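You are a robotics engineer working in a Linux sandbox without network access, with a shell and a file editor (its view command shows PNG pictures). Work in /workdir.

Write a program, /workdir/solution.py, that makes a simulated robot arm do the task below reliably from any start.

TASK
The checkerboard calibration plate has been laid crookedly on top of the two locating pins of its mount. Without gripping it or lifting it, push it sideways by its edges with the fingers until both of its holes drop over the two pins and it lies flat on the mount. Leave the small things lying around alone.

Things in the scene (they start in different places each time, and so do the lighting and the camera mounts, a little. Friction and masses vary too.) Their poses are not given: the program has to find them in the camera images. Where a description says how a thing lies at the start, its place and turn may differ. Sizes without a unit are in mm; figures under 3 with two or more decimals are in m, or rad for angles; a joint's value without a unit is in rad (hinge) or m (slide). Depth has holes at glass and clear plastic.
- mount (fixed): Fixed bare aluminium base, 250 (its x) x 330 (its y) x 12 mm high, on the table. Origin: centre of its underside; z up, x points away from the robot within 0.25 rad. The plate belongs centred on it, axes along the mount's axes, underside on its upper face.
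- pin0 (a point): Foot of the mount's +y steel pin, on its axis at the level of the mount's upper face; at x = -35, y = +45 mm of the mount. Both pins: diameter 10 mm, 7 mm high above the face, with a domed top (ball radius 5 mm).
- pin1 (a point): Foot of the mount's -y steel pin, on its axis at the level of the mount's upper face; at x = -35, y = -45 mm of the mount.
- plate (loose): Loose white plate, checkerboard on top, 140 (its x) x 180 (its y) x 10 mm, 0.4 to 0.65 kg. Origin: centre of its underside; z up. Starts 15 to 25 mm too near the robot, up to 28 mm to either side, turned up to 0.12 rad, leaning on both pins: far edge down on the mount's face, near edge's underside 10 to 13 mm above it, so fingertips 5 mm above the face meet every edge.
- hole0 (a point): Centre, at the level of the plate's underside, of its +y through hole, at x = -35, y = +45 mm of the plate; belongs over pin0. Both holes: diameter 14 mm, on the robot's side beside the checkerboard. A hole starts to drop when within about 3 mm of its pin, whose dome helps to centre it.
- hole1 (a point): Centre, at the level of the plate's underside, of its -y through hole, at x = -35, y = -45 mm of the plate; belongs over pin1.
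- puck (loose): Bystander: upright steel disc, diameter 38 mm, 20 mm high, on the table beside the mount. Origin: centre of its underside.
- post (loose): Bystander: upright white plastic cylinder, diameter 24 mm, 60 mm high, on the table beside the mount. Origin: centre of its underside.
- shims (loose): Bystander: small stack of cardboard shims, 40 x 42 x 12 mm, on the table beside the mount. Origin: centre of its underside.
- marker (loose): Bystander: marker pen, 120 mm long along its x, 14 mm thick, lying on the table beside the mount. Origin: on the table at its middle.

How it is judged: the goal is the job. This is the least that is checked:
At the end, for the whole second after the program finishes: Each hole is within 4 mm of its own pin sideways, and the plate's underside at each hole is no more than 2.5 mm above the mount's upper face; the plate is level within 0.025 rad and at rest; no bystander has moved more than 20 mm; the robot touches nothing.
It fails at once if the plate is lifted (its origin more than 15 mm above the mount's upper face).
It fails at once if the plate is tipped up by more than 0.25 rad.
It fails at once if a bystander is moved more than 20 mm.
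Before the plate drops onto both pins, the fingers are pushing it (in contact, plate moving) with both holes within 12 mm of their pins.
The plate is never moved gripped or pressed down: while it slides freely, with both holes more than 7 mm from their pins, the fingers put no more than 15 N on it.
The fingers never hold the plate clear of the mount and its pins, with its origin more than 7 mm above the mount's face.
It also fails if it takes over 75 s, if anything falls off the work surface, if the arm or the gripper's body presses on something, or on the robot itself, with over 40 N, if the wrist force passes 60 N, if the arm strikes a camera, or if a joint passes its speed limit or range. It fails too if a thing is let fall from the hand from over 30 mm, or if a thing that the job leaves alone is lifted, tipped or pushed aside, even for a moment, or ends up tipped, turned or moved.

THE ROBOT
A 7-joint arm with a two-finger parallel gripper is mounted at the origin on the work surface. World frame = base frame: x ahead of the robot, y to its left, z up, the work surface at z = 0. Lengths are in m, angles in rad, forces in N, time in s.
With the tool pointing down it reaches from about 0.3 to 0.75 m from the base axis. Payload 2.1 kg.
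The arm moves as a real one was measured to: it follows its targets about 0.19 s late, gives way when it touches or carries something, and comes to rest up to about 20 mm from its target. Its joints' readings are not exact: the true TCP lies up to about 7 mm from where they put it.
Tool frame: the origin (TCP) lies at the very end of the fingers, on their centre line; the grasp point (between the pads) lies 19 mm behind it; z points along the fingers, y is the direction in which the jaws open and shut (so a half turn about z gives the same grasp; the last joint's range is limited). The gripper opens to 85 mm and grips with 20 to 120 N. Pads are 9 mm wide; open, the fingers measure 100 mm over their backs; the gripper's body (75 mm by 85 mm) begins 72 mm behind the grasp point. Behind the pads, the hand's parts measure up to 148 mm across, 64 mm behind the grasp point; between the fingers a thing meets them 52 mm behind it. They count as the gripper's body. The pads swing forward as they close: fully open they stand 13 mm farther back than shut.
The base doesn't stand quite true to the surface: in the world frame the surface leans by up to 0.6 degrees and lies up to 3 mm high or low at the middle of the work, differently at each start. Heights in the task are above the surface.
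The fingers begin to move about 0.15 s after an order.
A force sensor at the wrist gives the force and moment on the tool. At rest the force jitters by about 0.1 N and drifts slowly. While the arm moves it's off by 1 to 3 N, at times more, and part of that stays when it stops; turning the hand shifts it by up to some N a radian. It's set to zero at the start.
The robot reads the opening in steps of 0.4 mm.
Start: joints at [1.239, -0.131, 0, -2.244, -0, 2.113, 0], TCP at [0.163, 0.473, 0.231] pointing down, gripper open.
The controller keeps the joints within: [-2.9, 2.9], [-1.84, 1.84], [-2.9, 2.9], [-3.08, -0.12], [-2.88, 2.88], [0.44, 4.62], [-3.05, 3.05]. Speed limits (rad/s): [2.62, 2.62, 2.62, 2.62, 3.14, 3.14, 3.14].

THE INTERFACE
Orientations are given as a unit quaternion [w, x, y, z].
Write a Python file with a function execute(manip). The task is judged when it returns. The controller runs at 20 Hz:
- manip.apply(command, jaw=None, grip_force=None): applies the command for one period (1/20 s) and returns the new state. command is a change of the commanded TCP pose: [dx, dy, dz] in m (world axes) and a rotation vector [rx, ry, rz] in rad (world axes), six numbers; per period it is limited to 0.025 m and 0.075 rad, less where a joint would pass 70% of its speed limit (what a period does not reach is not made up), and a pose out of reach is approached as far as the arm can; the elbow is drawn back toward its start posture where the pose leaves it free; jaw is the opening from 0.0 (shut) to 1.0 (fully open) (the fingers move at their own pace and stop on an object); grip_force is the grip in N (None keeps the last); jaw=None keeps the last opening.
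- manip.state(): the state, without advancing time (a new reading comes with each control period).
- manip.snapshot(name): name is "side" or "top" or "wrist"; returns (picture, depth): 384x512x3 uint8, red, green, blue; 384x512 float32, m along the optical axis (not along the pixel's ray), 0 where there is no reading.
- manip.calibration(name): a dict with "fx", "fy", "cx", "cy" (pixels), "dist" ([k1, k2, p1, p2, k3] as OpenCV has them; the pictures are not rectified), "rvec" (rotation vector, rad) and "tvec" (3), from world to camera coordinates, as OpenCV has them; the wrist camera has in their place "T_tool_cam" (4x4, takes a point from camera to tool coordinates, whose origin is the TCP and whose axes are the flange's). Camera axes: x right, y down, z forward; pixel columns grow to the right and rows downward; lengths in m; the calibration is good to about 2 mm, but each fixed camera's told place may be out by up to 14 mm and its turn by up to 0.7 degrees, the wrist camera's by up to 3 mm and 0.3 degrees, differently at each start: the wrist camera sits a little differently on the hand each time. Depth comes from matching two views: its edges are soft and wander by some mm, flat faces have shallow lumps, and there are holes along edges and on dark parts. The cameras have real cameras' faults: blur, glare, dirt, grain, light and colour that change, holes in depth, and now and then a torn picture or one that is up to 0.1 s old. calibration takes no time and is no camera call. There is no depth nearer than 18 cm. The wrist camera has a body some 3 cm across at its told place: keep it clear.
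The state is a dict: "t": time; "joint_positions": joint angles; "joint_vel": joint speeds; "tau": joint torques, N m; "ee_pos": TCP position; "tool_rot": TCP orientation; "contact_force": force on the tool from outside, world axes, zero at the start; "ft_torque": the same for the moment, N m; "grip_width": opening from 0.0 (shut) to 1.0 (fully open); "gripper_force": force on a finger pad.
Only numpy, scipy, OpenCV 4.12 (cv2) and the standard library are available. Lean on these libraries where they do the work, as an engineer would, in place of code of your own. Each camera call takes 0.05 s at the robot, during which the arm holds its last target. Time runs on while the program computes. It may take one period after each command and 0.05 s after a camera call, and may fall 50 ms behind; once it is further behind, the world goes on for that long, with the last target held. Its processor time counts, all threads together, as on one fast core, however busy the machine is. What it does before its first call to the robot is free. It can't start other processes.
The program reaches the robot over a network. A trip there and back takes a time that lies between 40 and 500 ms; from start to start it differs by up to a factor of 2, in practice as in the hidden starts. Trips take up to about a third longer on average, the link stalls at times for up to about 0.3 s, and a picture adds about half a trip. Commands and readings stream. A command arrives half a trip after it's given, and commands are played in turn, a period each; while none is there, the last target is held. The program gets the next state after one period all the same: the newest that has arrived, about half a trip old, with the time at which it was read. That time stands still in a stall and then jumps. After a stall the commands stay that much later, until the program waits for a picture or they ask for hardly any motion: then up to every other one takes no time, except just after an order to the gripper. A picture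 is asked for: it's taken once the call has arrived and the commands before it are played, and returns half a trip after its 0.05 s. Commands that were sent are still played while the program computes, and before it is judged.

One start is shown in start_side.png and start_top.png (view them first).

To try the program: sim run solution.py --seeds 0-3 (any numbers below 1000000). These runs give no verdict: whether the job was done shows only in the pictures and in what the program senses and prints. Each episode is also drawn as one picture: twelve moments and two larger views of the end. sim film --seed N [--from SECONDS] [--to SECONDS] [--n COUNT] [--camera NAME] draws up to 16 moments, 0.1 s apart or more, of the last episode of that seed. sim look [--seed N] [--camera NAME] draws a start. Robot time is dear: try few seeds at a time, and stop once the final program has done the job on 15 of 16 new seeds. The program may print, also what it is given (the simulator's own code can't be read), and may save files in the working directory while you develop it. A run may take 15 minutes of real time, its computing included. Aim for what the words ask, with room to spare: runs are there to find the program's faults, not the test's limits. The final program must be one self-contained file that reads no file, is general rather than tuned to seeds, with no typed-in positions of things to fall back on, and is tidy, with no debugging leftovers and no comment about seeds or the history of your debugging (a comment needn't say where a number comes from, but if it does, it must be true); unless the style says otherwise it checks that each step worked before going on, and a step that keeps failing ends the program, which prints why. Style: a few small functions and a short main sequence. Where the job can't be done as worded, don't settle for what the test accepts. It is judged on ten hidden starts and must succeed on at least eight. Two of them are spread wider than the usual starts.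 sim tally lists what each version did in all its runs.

View /workdir/start_side.png

View /workdir/start_top.png

```bash
cd /workdir; ls -la; sim --help; sim run --help; nproc; python -V; python -c "import matplotlib; print('mpl')"
```

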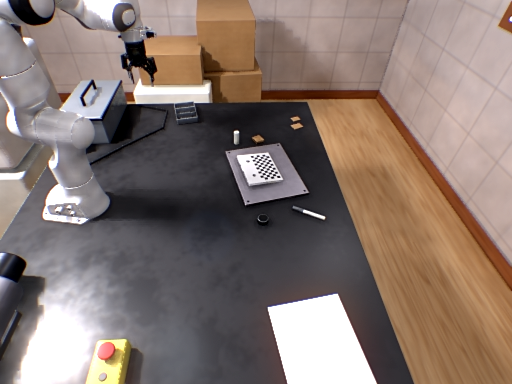

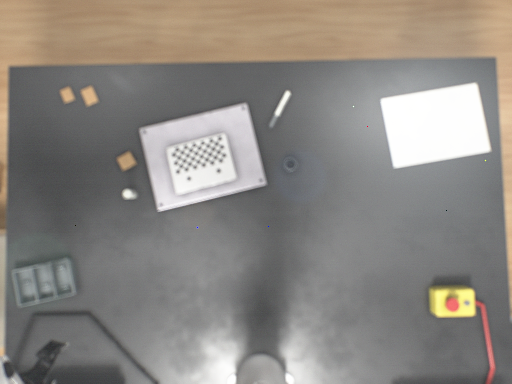

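```text
total 496
drwxr-xr-x  3 agent agent   4096 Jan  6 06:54 .
drwxr-xr-x 23 root  root    4096 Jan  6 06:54 ..
drwxr-xr-x  2 agent agent   4096 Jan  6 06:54 pics
-rw-r--r--  1 agent agent 229844 Jan  1  1970 start_side.png
-rw-r--r--  1 agent agent 260250 Jan  1  1970 start_top.png
usage: sim [-h] {run,look,film,tally} ...

positional arguments:
  {run,look,film,tally}

options:
  -h, --help            show this help message and exit
usage: sim run [-h] [--seeds SEEDS] [--film] program

positional arguments:
  program

options:
  -h, --help     show this help message and exit
  --seeds SEEDS
  --film
4
Python 3.13.15
Traceback (most recent call last):
  File "<string>", line 1, in <module>
    import matplotlib; print('mpl')
    ^^^^^^^^^^^^^^^^^
ModuleNotFoundError: No module named 'matplotlib'
```

```bash
cd /workdir; sim look --help; sim film --help; sim look --seed 0 --camera wrist; ls pics; sim tally
```

```text
usage: sim look [-h] [--seed SEED] [--camera CAMERA]

options:
  -h, --help       show this help message and exit
  --seed SEED
  --camera CAMERA
usage: sim film [-h] [--seed SEED] [--from START] [--to STOP] [--n N]
                [--camera CAMERA]

options:
  -h, --help       show this help message and exit
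  --seed SEED
  --from START
  --to STOP
  --n N
  --camera CAMERA
picture: /workdir/pics/look_1.png
look_1.png
no runs yet
```

View /workdir/pics/look_1.png

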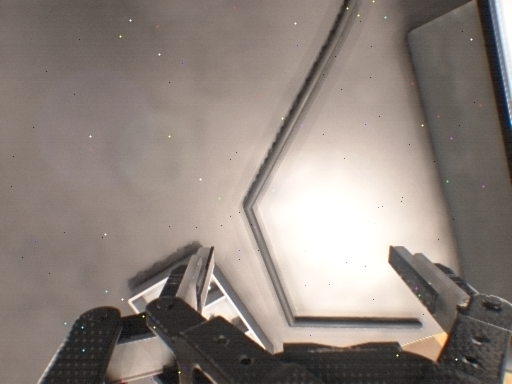

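```bash
cd /workdir; mkdir -p dev; cat > dev/ex0.py <<'E'
import numpy as np, pickle, cv2
from scipy.spatial.transform import Rotation as R
def execute(m):
    D={'cal':{n:m.calibration(n) for n in ('side','top','wrist')}}
    print(D['cal']); s=m.state(); print(s)
    D['top']=m.snapshot('top'); D['side']=m.snapshot('side'); D['s0']=s
    print(m.state()['t'])
    pickle.dump(D,open('/workdir/dev/ex0.pkl','wb'))
E
sim run dev/ex0.py --seeds 0
```

```text
seed 0: ran (1.74 s)
  peaks (forces smoothed over 0.04 s; joint_speed as a share of its limit): {'wrist_N': 0.03, 'joint_speed': 0.0}
  printed:
    {'side': {'fx': 314.92800000000005, 'fy': 314.112, 'cx': 248.756, 'cy': 193.3, 'dist': array([-0.05142,  0.05377, -0.00019,  0.00067, -0.01749]), 'rvec': array([ 2.33293884, -0.14604876,  0.03727988]), 'tvec': array([-0.57706518,  0.08638307,  1.14569472])}, 'top': {'fx': 391.672, 'fy': 391.672, 'cx': 253.02800000000002, 'cy': 173.652, 'dist': array([0., 0., 0., 0., 0.]), 'rvec': array([ 2.19248582, -2.18111284,  0.05870463]), 'tvec': array([-0.00159213,  0.59134951,  1.16974439])}, 'wrist': {'fx': 350.5706666666667, 'fy': 351.584, 'cx': 255.5, 'cy': 191.5, 'dist': array([-0.063,  0.06 ,  0.   ,  0.   ,  0.   ]), 'T_tool_cam': array([[ 3.73232292e-04,  9.68088771e-01,  2.50607248e-01,
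            -7.08349887e-02],
           [-9.99999921e-01,  3.26910649e-04,  2.26464854e-04,
             2.15733841e-02],
           [ 1.37311904e-04, -2.50607313e-01,  9.68088816e-01,
            -1.71205198e-01],
           [ 0.00000000e+00,  0.00000000e+00,  0.00000000e+00,
             1.00000000e+00]])}}
    {'t': 0.0, 'joint_positions': array([ 1.23899475e+00, -1.26403179e-01,  9.67518799e-06, -2.24295173e+00,
           -1.49357984e-05,  2.11269885e+00,  9.65818516e-06]), 'joint_vel': array([-5.97383155e-04, -2.01290945e-04, -7.84400526e-04, -6.46302792e-05,
            1.90718953e-04,  1.05089741e-03,  1.48628515e-04]), 'tau': array([ -0.05822526, -27.14516869,  -0.17848621,  23.386727  ,
             0.67913634,   2.46928247,  -0.03608712]), 'ee_pos': array([0.16283836, 0.4726314 , 0.22931314]), 'tool_rot': array([ 0.00112333,  0.81416666,  0.58062806, -0.00156308]), 'contact_force': array([0., 0., 0.]), 'ft_torque': array([-0.00209853, -0.00135741, -0.00315653]), 'gripper_force': 0.0, 'grip_width': 0.9990632318501171}
    0.3917
1 run
```

```bash
cd /workdir; cat > dev/v0.py <<'E'
import numpy as np,pickle,cv2
from scipy.spatial.transform import Rotation as R
D=pickle.load(open('dev/ex0.pkl','rb'))
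out=[]
for n in ('top','side'):
    c=D['cal'][n]; im,d=D[n]
    K=np.array([[c['fx'],0,c['cx']],[0,c['fy'],c['cy']],[0,0,1]])
    u,v=np.meshgrid(np.arange(512.),np.arange(384.))
    r=cv2.undistortPoints(np.dstack([u,v]).reshape(-1,1,2),K,c['dist']).reshape(384,512,2)
    P=np.dstack([r*d[...,None],d]); Rm=R.from_rotvec(c['rvec']).as_matrix()
    W=(P-c['tvec'])@Rm
    print(n,-Rm.T@c['tvec'], W[160,200],W[170,260])
    z=np.clip((W[...,2]+0.02)/0.06,0,1); zc=cv2.applyColorMap((z*255).astype('uint8'),cv2.COLORMAP_JET); zc[d==0]=0
    out.append(np.hstack([im[...,::-1],zc]))
cv2.imwrite('dev/a.png',np.vstack(out))
E
python dev/v0.py
```

View /workdir/dev/a.png

```text
top [ 0.51886809 -0.00749704  1.20362719] [0.63062902 0.16073291 0.03403367] [ 0.60208525 -0.01954173  0.02473188]
side [ 0.49871481 -0.82943073  0.84641057] [ 0.39839105  0.29465357 -0.00817741] [ 6.49808583e-01  1.79324361e-01 -4.11676589e-05]
```

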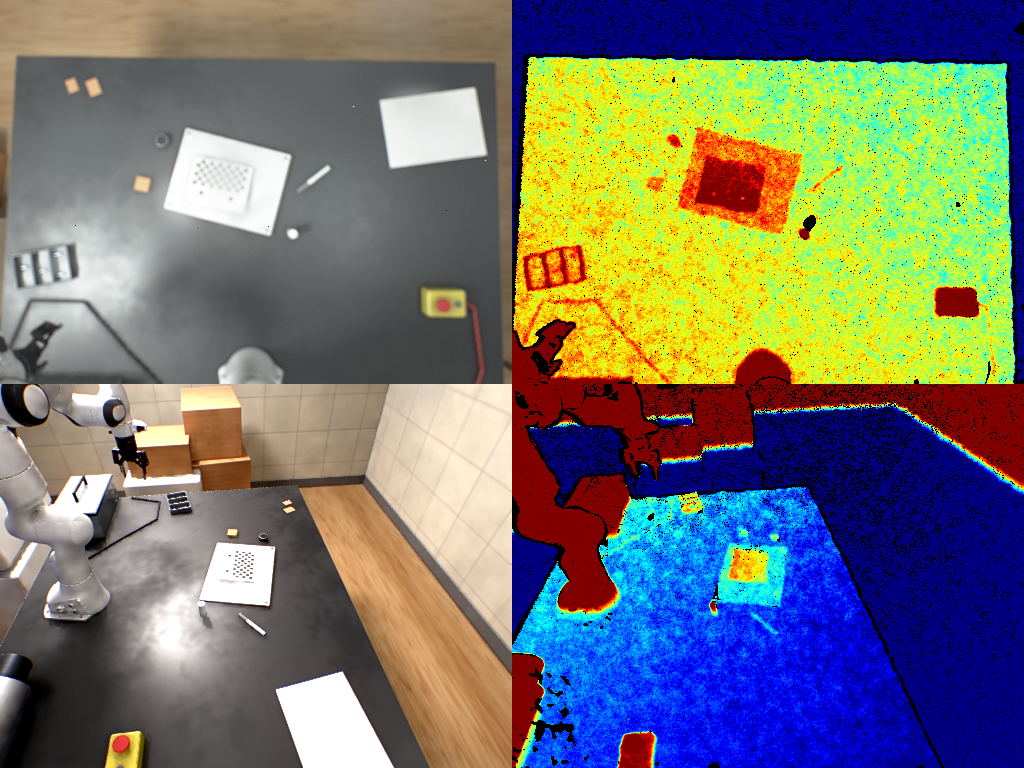

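```bash
cd /workdir; cat > dev/base.py <<'E'
import numpy as np, cv2
from scipy.spatial.transform import Rotation as Rot
def intr(c): return np.array([[c['fx'],0,c['cx']],[0,c['fy'],c['cy']],[0,0,1]])
def cloud(c,d):
    u,v=np.meshgrid(np.arange(512.),np.arange(384.))
    r=cv2.undistortPoints(np.dstack([u,v]).reshape(-1,1,2),intr(c),np.asarray(c['dist'])).reshape(384,512,2)
    return np.dstack([r*d[...,None],d])
def rough(c,d):
    W=((cloud(c,d)-c['tvec'])@Rot.from_rotvec(c['rvec']).as_matrix())[d>0]
    W=W[(W[:,0]>.2)&(W[:,0]<.92)&(abs(W[:,1])<.55)&(abs(W[:,2])<.08)]
    A=np.c_[W[:,:2],np.ones(len(W))]; k=np.ones(len(W),bool)
    for tol in (.02,.01,.006,.005):
        p=np.linalg.lstsq(A[k],W[k,2],rcond=None)[0]; h=W[:,2]-A@p; k=abs(h)<tol
    s=.005; bins=[np.arange(.1,1.05,s),np.arange(-.65,.65,s)]
    n=np.histogram2d(W[:,0],W[:,1],bins)[0]; H=(np.histogram2d(W[:,0],W[:,1],bins,weights=np.clip(h,-.01,.04))[0]/np.maximum(n,1)).astype('float32')
    g=np.arange(-44,45)*s; X,Y=np.meshgrid(g,g,indexing='ij'); best=(-1,)
    for a in np.arange(-.8,.81,.04):
        x=X*np.cos(a)+Y*np.sin(a); y=-X*np.sin(a)+Y*np.cos(a)
        T=.012*((abs(x)<.125)&(abs(y)<.165))+.010*((abs(x+.02)<.07)&(abs(y)<.09))
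        r=cv2.matchTemplate(H,T.astype('float32'),cv2.TM_CCOEFF_NORMED); _,v,_,(j,i)=cv2.minMaxLoc(r)
        if v>best[0]: best=(v,bins[0][i+44]+s/2,bins[1][j+44]+s/2,a)
    return best
def down(yaw): return Rot.from_euler('z',yaw)*Rot.from_euler('x',np.pi)
def rot(s): return Rot.from_quat(np.roll(s['tool_rot'],-1))
class Arm:
    def __init__(s,m):
        s.m=m; s.s=m.state(); s.p=s.s['ee_pos'].copy(); s.R=rot(s.s); s.log=[]; s.jaw=None
    def step(s,p,R):
        s.s=s.m.apply(np.r_[p-s.p,(R*s.R.inv()).as_rotvec()],jaw=s.jaw); s.p=np.array(p); s.R=R
        s.log.append((s.p,R.as_quat(),s.s))
    def hold(s,n):
        for _ in range(n): s.step(s.p,s.R)
    def move(s,p,R,v=.25,w=.9):
        p0,R0=s.p,s.R; rv=(R*R0.inv()).as_rotvec()
        n=int(max(np.linalg.norm(p-p0)/v,np.linalg.norm(rv)/w,.3)*1.5*20)+1
        for i in range(1,n+1):
            u=i/n; u=u*u*(3-2*u); s.step(p0+u*(p-p0),Rot.from_rotvec(u*rv)*R0)
E
cat > dev/ex1_main.py <<'E'
import pickle
def execute(m):
    cal={n:m.calibration(n) for n in ('top','wrist')}
    top=m.snapshot('top'); sc,x,y,a=rough(cal['top'],top[1]); print(sc,x,y,a)
    arm=Arm(m); shots=[]
    def W(p): return np.array([x,y,0.012])+Rot.from_euler('z',a).apply(p)
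    def shot(name):
        arm.hold(14); im=m.snapshot('wrist'); arm.hold(1); shots.append((name,im,arm.s))
        print(name,round(arm.s['t'],2),np.round((arm.s['ee_pos']-arm.p)*1e3,1),np.round((rot(arm.s)*arm.R.inv()).as_rotvec(),4),np.round(arm.s['contact_force'],1),np.round(arm.s['joint_positions'],2))
    arm.move(W([.03,.02,.20]),down(a)); shot('s20')
    arm.move(W([.06,.02,.14]),down(a)); shot('s14')
    arm.move(W([.06,.02,.06]),down(a)); shot('s06')
    arm.move(W([-.125,0,.05]),down(a)); shot('n05')
    arm.move(W([-.125,0,.012]),down(a),v=.08); shot('n01')
    arm.jaw=.6; arm.hold(10); shot('n01j6')
    arm.jaw=0; arm.hold(10); shot('n01j0')
    arm.jaw=1
    arm.move(W([-.125,0,.06]),down(a))
    arm.move(W([-.02,.14,.06]),down(a+np.pi/2)); shot('l06')
    arm.move(W([-.02,.14,.012]),down(a+np.pi/2),v=.08); shot('l01')
    arm.move(W([-.02,.14,.06]),down(a+np.pi/2))
    arm.move(W([-.02,-.14,.06]),down(a+np.pi/2)); 
    arm.move(W([-.02,-.14,.012]),down(a+np.pi/2),v=.08); shot('r01')
    for d in ([0,0,1],[0,0,-1],[0,-1,0],[0,1,0],[1,0,0],[-1,0,0]):
        for i in range(20): arm.step(arm.p+np.array(d)*.0004,arm.R)
        arm.hold(10)
    pickle.dump(dict(cal=cal,top=top,shots=shots,log=arm.log,rough=(x,y,a)),open('/workdir/dev/ex1_%d.pkl'%int(abs(x*1e3)+abs(y*1e6)),'wb'))
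E
cat dev/base.py dev/ex1_main.py > dev/ex1.py
python - <<'E'
import sys,pickle,time; sys.path.insert(0,'dev')
from base import *
D=pickle.load(open('dev/ex0.pkl','rb'));t=time.time();print(rough(D['cal']['top'],D['top'][1]),time.time()-t)
E
```

```text
(0.8735411763191223, np.float64(0.5725000000000003), np.float64(0.08250000000000063), np.float64(-0.23999999999999955)) 0.12492227554321289
```

```bash
cd /workdir; sim run dev/ex1.py --seeds 0-1; ls dev pics
```

```text
seed 0: ran (35.26 s)
  peaks (forces smoothed over 0.04 s; joint_speed as a share of its limit): {'wrist_N': 1.91, 'joint_speed': 0.33}
  printed:
    0.8735411763191223 0.5725000000000003 0.08250000000000063 -0.23999999999999955
    s20 4.68 [ 1.7 -0.7 -3.7] [ 0.0001 -0.018   0.0181] [ 1.  -1.7  0.2] [ 0.37  0.22 -0.23 -1.88  0.05  2.11  0.34]
    s14 6.17 [-2.3 -1.  -4.2] [-0.0062  0.006   0.0027] [ 1.1 -1.5 -0.1] [ 0.26  0.37 -0.14 -1.81  0.05  2.17  0.34]
    s06 7.67 [-1.6  0.2 -6.7] [-0.0009  0.0125  0.0027] [ 1.3 -1.5 -0.3] [ 0.21  0.49 -0.08 -1.85  0.05  2.33  0.34]
    n05 9.78 [ 2.4 -0.1 -3.2] [0.0021 0.0187 0.0116] [ 1.3 -1.5 -0.1] [ 0.26  0.09 -0.02 -2.49  0.01  2.56  0.46]
    n01 11.51 [-1.9 -1.7 -1.1] [0.0006 0.0142 0.0117] [ 1.2 -1.5 -0. ] [ 0.26  0.17 -0.02 -2.51  0.01  2.67  0.46]
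    n01j6 13.0 [-2.  -1.3 -1.1] [0.0007 0.0142 0.0122] [ 1.3 -1.5 -0. ] [ 0.26  0.17 -0.02 -2.51  0.01  2.67  0.46]
    n01j0 14.47 [-2.1 -1.  -1.1] [0.0008 0.0142 0.0123] [ 1.2 -1.5  0.1] [ 0.26  0.17 -0.01 -2.51  0.01  2.67  0.46]
    l06 18.64 [-0.2 -0.  -2.2] [ 0.0108 -0.0129 -0.0141] [-0.3  0.   0.3] [ 0.25  0.44  0.12 -1.94 -0.06  2.39 -0.91]
    l01 20.55 [-4.9 -3.8 -1. ] [-0.0076  0.0109 -0.0095] [-0.2  0.2  0. ] [ 0.3   0.52  0.06 -1.93 -0.05  2.44 -0.92]
    r01 24.82 [-2.9 -0.6 -1.6] [-0.0054  0.0196 -0.0079] [-0.2  0.1  0.2] [-0.04  0.3  -0.06 -2.31  0.02  2.59 -1.43]
seed 1: ran (34.49 s)
  peaks (forces smoothed over 0.04 s; joint_speed as a share of its limit): {'wrist_N': 1.57, 'joint_speed': 0.38}
  printed:
    0.9089481830596924 0.6325000000000004 0.10250000000000065 0.24000000000000088
    s20 4.7 [ 1.5  1.2 -3.9] [ 0.0108 -0.0159  0.0158] [-1.1 -0.3 -0.2] [ 0.36  0.39 -0.2  -1.63  0.09  2.03 -0.12]
    s14 6.11 [-2.5  0.4 -4.1] [0.006  0.0059 0.0152] [-1.1 -0.  -0. ] [ 0.29  0.55 -0.11 -1.53  0.08  2.07 -0.1 ]
    s06 7.53 [-1.5  0.2 -6.8] [0.0031 0.0123 0.0146] [-1.  -0.1 -0.1] [ 0.25  0.66 -0.07 -1.57  0.06  2.21 -0.09]
    n05 9.59 [ 2.7  2.  -3.6] [ 0.0005  0.0164 -0.0159] [-0.8 -0.1 -0. ] [ 0.19  0.21 -0.05 -2.31  0.02  2.51 -0.1 ]
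    n01 11.25 [-2.1  1.1 -1.4] [ 0.0003  0.0132 -0.0152] [-0.8 -0.1  0.2] [ 0.18  0.28 -0.03 -2.34  0.02  2.61 -0.1 ]
    n01j6 12.67 [-2.1  1.1 -1.4] [ 0.0006  0.0132 -0.0131] [-0.8 -0.1  0.1] [ 0.17  0.28 -0.02 -2.34  0.02  2.61 -0.1 ]
    n01j0 14.08 [-2.1  1.  -1.4] [ 0.0009  0.0133 -0.0118] [-0.8 -0.   0.2] [ 0.16  0.28 -0.02 -2.34  0.02  2.61 -0.1 ]
    l06 18.18 [-0.1 -1.1 -2.5] [ 0.0063 -0.0115 -0.0122] [0.3 0.5 0.2] [ 0.25  0.43  0.14 -1.94 -0.08  2.38 -1.36]
    l01 20.04 [-5.2 -4.1 -1.1] [-0.0083  0.0137 -0.0095] [0.2 0.3 0.2] [ 0.31  0.52  0.08 -1.94 -0.06  2.44 -1.38]
    r01 24.11 [-6.7 -0.6 -0.9] [-0.006   0.0189 -0.0075] [ 0.4  0.5 -0. ] [-0.03  0.57 -0.03 -1.84  0.01  2.39 -1.87]
seed 0 drawn, picture: /workdir/pics/film_3_0.png
seed 1 drawn, picture: /workdir/pics/film_3_1.png
2 run
dev:
a.png
base.py
ex0.pkl
ex0.py
ex1.py
ex1_103132.pkl
ex1_83072.pkl
ex1_main.py
v0.py

pics:
film_3_0.png
film_3_1.png
look_1.png
```

```bash
cd /workdir; cat > dev/v1.py <<'E'
import numpy as np,pickle,cv2,glob
for i,f in enumerate(['dev/ex1_83072.pkl','dev/ex1_103132.pkl']):
    D=pickle.load(open(f,'rb')); ims=[s[1][0][...,::-1] for s in D['shots']]
    for j in (0,4):
        d=D['shots'][j][1][1]; lo,hi=np.percentile(d[d>0],[5,95]); z=cv2.applyColorMap((np.clip((d-lo)/(hi-lo),0,1)*255).astype('uint8'),cv2.COLORMAP_JET); z[d==0]=0; ims.append(z)
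    cv2.imwrite(f'dev/a{i}.png',np.vstack([np.hstack(ims[k:k+3]) for k in range(0,12,3)]))
E
python dev/v1.py
```

View /workdir/dev/a0.png

View /workdir/dev/a1.png

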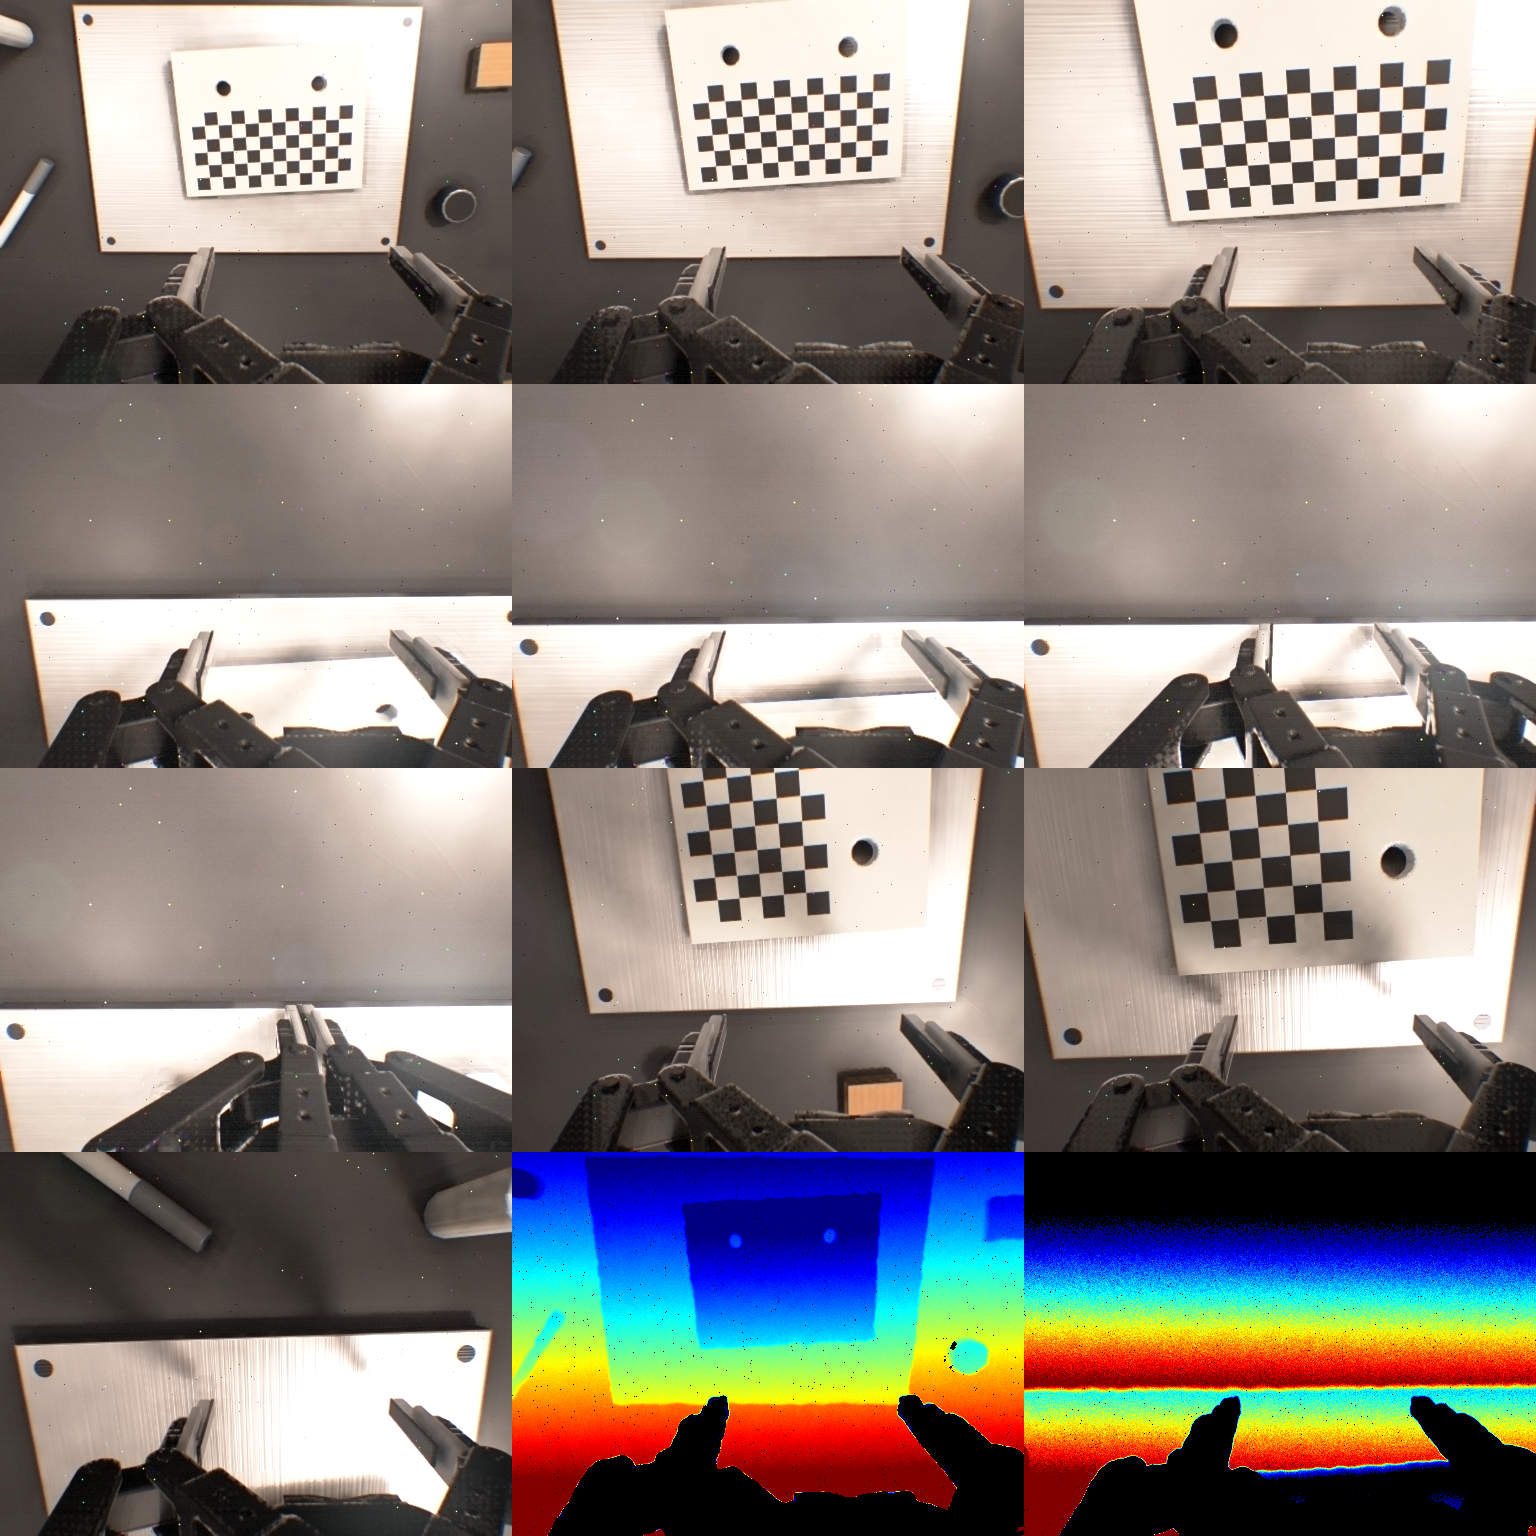

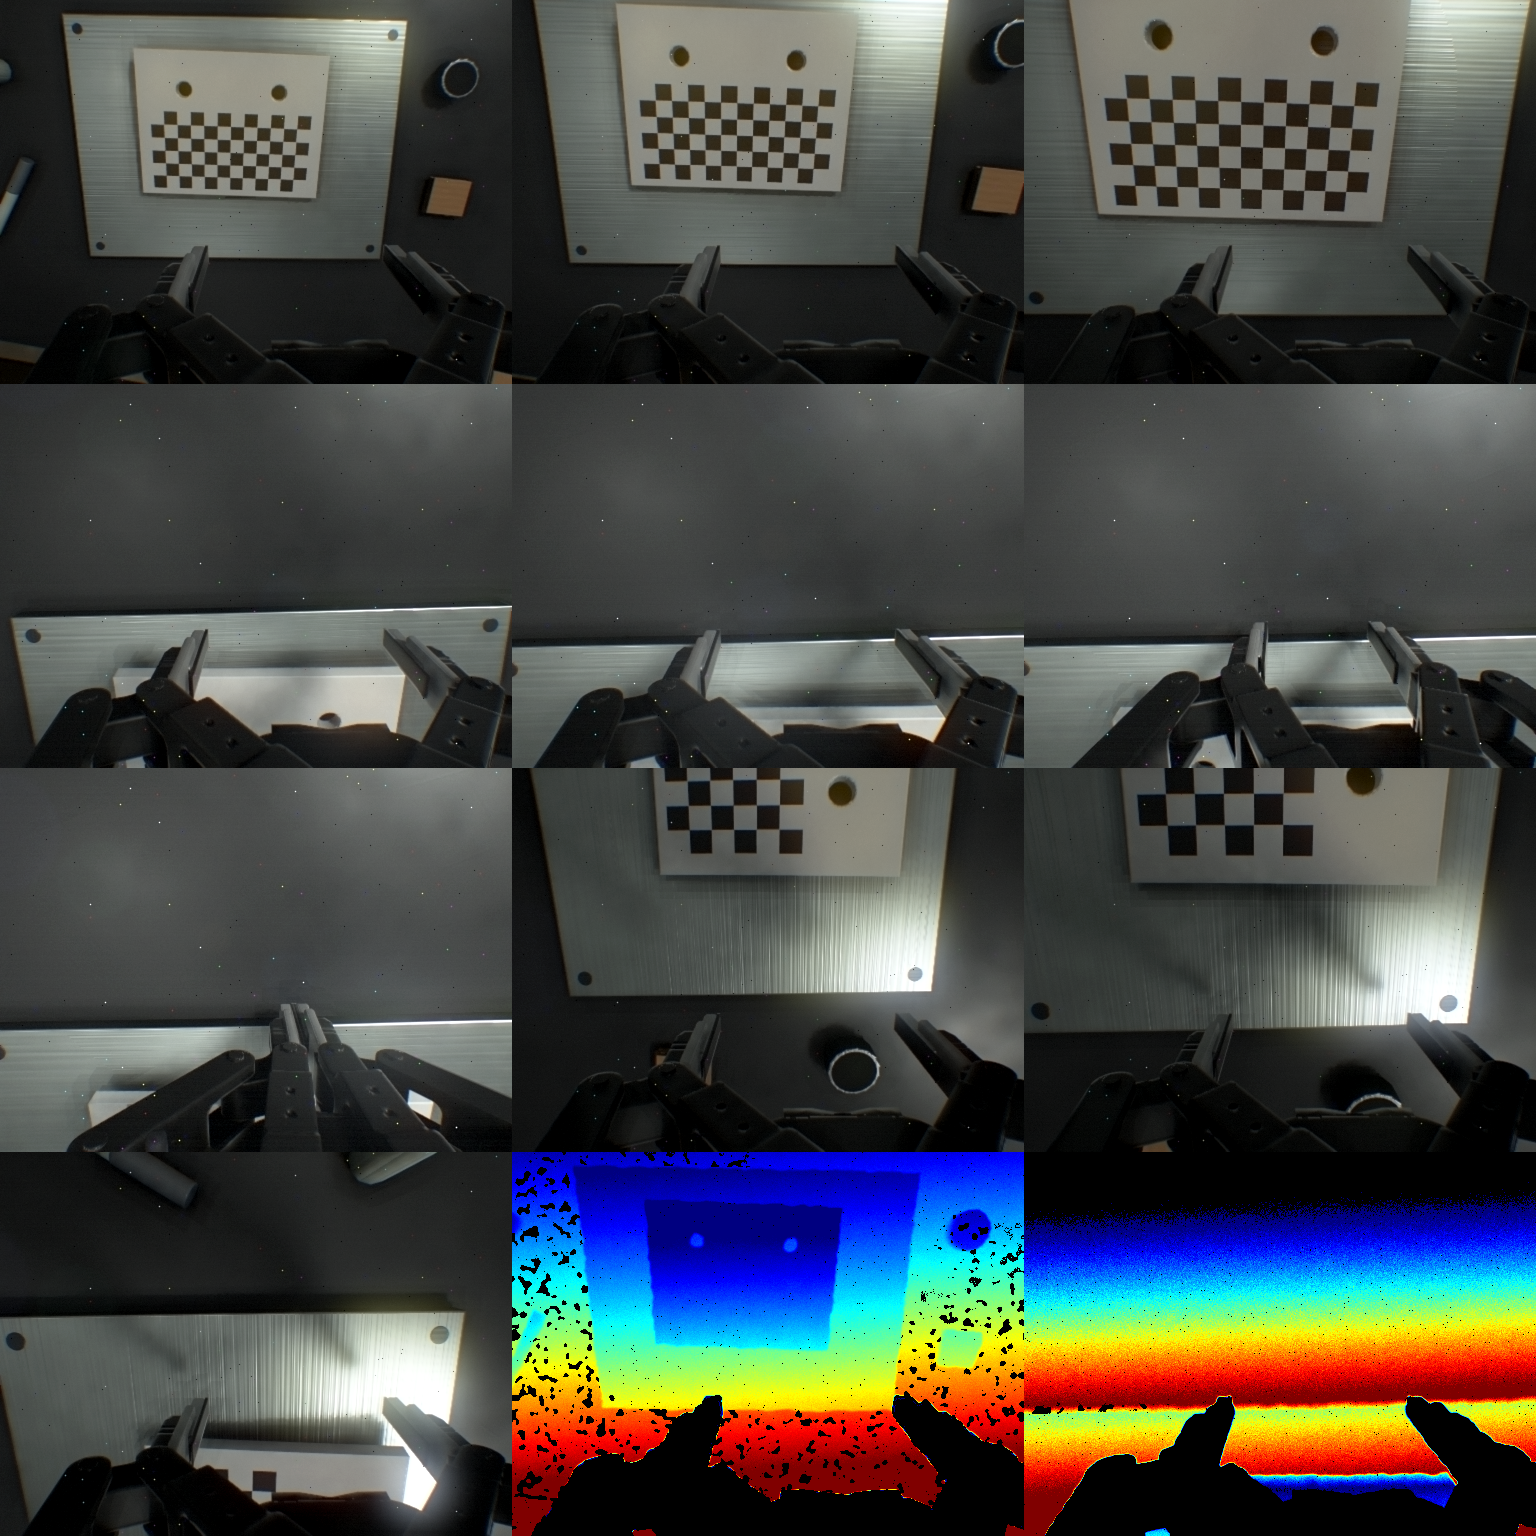

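```bash
cd /workdir; cat > dev/plot.py <<'E'
import numpy as np,cv2
def plot(panels,fn,W=1400,H=220):
    out=[]; cols=[(0,0,255),(0,150,0),(255,0,0),(0,0,0),(200,0,200),(0,160,200)]
    for name,t,Y in panels:
        Y=np.asarray(Y).reshape(len(t),-1); im=np.full((H,W,3),255,'uint8'); lo,hi=np.nanmin(Y),np.nanmax(Y); hi+=1e-9
        fx=lambda t_:(50+(t_-t[0])/(t[-1]-t[0])*(W-60)); fy=lambda y:(H-15-(y-lo)/(hi-lo)*(H-30))
        for y in np.linspace(lo,hi,6): cv2.line(im,(50,int(fy(y))),(W,int(fy(y))),(220,)*3); cv2.putText(im,'%.1f'%y,(0,int(fy(y))),0,.4,(0,0,0))
        for x in np.arange(np.ceil(t[0]),t[-1]): cv2.line(im,(int(fx(x)),0),(int(fx(x)),H),(220,)*3); cv2.putText(im,'%d'%x,(int(fx(x)),H-2),0,.4,(0,0,0))
        for k in range(Y.shape[1]): cv2.polylines(im,[np.c_[fx(np.asarray(t)),fy(Y[:,k])].astype('int32')],False,cols[k%6],1,cv2.LINE_AA)
        cv2.putText(im,name,(60,12),0,.5,(0,0,0)); out.append(im)
    cv2.imwrite(fn,np.vstack(out))
E
cat > dev/v2.py <<'E'
import sys; sys.path.insert(0,'dev')
from base import *; from plot import plot; import pickle
P=[]
for f in ['dev/ex1_83072.pkl','dev/ex1_103132.pkl']:
    D=pickle.load(open(f,'rb')); L=D['log'][-200:]
    t=np.array([l[2]['t'] for l in L]); c=np.array([l[0] for l in L]); p=np.array([l[2]['ee_pos'] for l in L])
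    P+=[('cmd/pos',t,np.c_[p-p[15],c-c[15]]*1e3),('rot err mrad',t,np.array([(rot(l[2])*Rot.from_quat(l[1]).inv()).as_rotvec() for l in L])*1e3),('F',t,[l[2]['contact_force'] for l in L])]
    print(np.round(np.diff(t),3)[:60])
    cal=D['cal']['wrist']; print(cal)
    for k in (0,1,2):
        im,d=D['shots'][k][1]; g=cv2.cvtColor(im,cv2.COLOR_RGB2GRAY)
        import time; t0=time.process_time()
        ok,co=cv2.findChessboardCornersSB(g,(11,5)); print(ok,time.process_time()-t0)
        t0=time.process_time(); ok2,co2=cv2.findChessboardCorners(g,(11,5)); print(ok2,time.process_time()-t0)
        if ok:
            C=cloud(cal,d); q=np.array([C[int(round(v)),int(round(u))] for u,v in co.reshape(-1,2)]).reshape(5,11,3)
            print(np.median(np.linalg.norm(q[:,-1]-q[:,0],axis=1))/10,np.median(np.linalg.norm(q[-1]-q[0],axis=1))/4)
plot(P,'dev/a.png')
E
python dev/v2.py
```

View /workdir/dev/a.png

```text
[0.042 0.058 0.05  0.058 0.05  0.033 0.05  0.025 0.092 0.042 0.058 0.042
 0.017 0.    0.    0.    0.242 0.042 0.475 0.058 0.05  0.05  0.042 0.05
 0.05  0.05  0.058 0.05  0.05  0.042 0.05  0.05  0.058 0.05  0.025 0.075
 0.05  0.05  0.033 0.067 0.042 0.058 0.042 0.05  0.033 0.067 0.05  0.05
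 0.05  0.058 0.05  0.042 0.058 0.025 0.067 0.058 0.033 0.058 0.05  0.058]
{'fx': 350.5706666666667, 'fy': 351.584, 'cx': 255.5, 'cy': 191.5, 'dist': array([-0.063,  0.06 ,  0.   ,  0.   ,  0.   ]), 'T_tool_cam': array([[ 3.73232292e-04,  9.68088771e-01,  2.50607248e-01,
        -7.08349887e-02],
       [-9.99999921e-01,  3.26910649e-04,  2.26464854e-04,
         2.15733841e-02],
       [ 1.37311904e-04, -2.50607313e-01,  9.68088816e-01,
        -1.71205198e-01],
       [ 0.00000000e+00,  0.00000000e+00,  0.00000000e+00,
         1.00000000e+00]])}
True 0.06681281800000005
True 0.002138848000000082
0.013001209008163258 0.013013600296972825
True 0.06882709099999995
True 0.0020150409999999397
0.012961004948840374 0.013002114529993933
True 0.06405821199999995
True 0.0038629150000000223
0.012921224174653051 0.012951629252474974
[0.042 0.058 0.05  0.05  0.042 0.058 0.05  0.042 0.058 0.05  0.042 0.058
 0.05  0.05  0.05  0.05  0.042 0.05  0.225 0.05  0.05  0.05  0.042 0.058
 0.042 0.058 0.042 0.058 0.05  0.05  0.05  0.05  0.042 0.058 0.05  0.05
 0.05  0.05  0.05  0.05  0.05  0.05  0.042 0.058 0.05  0.05  0.05  0.042
 0.058 0.05  0.05  0.05  0.042 0.058 0.05  0.05  0.042 0.058 0.05  0.05 ]
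{'fx': 350.5706666666667, 'fy': 351.584, 'cx': 255.5, 'cy': 191.5, 'dist': array([-0.063,  0.06 ,  0.   ,  0.   ,  0.   ]), 'T_tool_cam': array([[ 3.73232292e-04,  9.68088771e-01,  2.50607248e-01,
        -7.08350576e-02],
       [-9.99999921e-01,  3.26910649e-04,  2.26464854e-04,
         2.15740454e-02],
       [ 1.37311904e-04, -2.50607313e-01,  9.68088816e-01,
        -1.71205680e-01],
       [ 0.00000000e+00,  0.00000000e+00,  0.00000000e+00,
         1.00000000e+00]])}
True 0.05532919599999997
True 0.002078441999999958
0.013004095135033176 0.013012911367554947
True 0.05987672499999985
True 0.0026231750000000886
0.01299538872506847 0.012947936979775395
True 0.06631974699999987
True 0.018109147999999964
0.012973495275290032 0.013004613656593882
```

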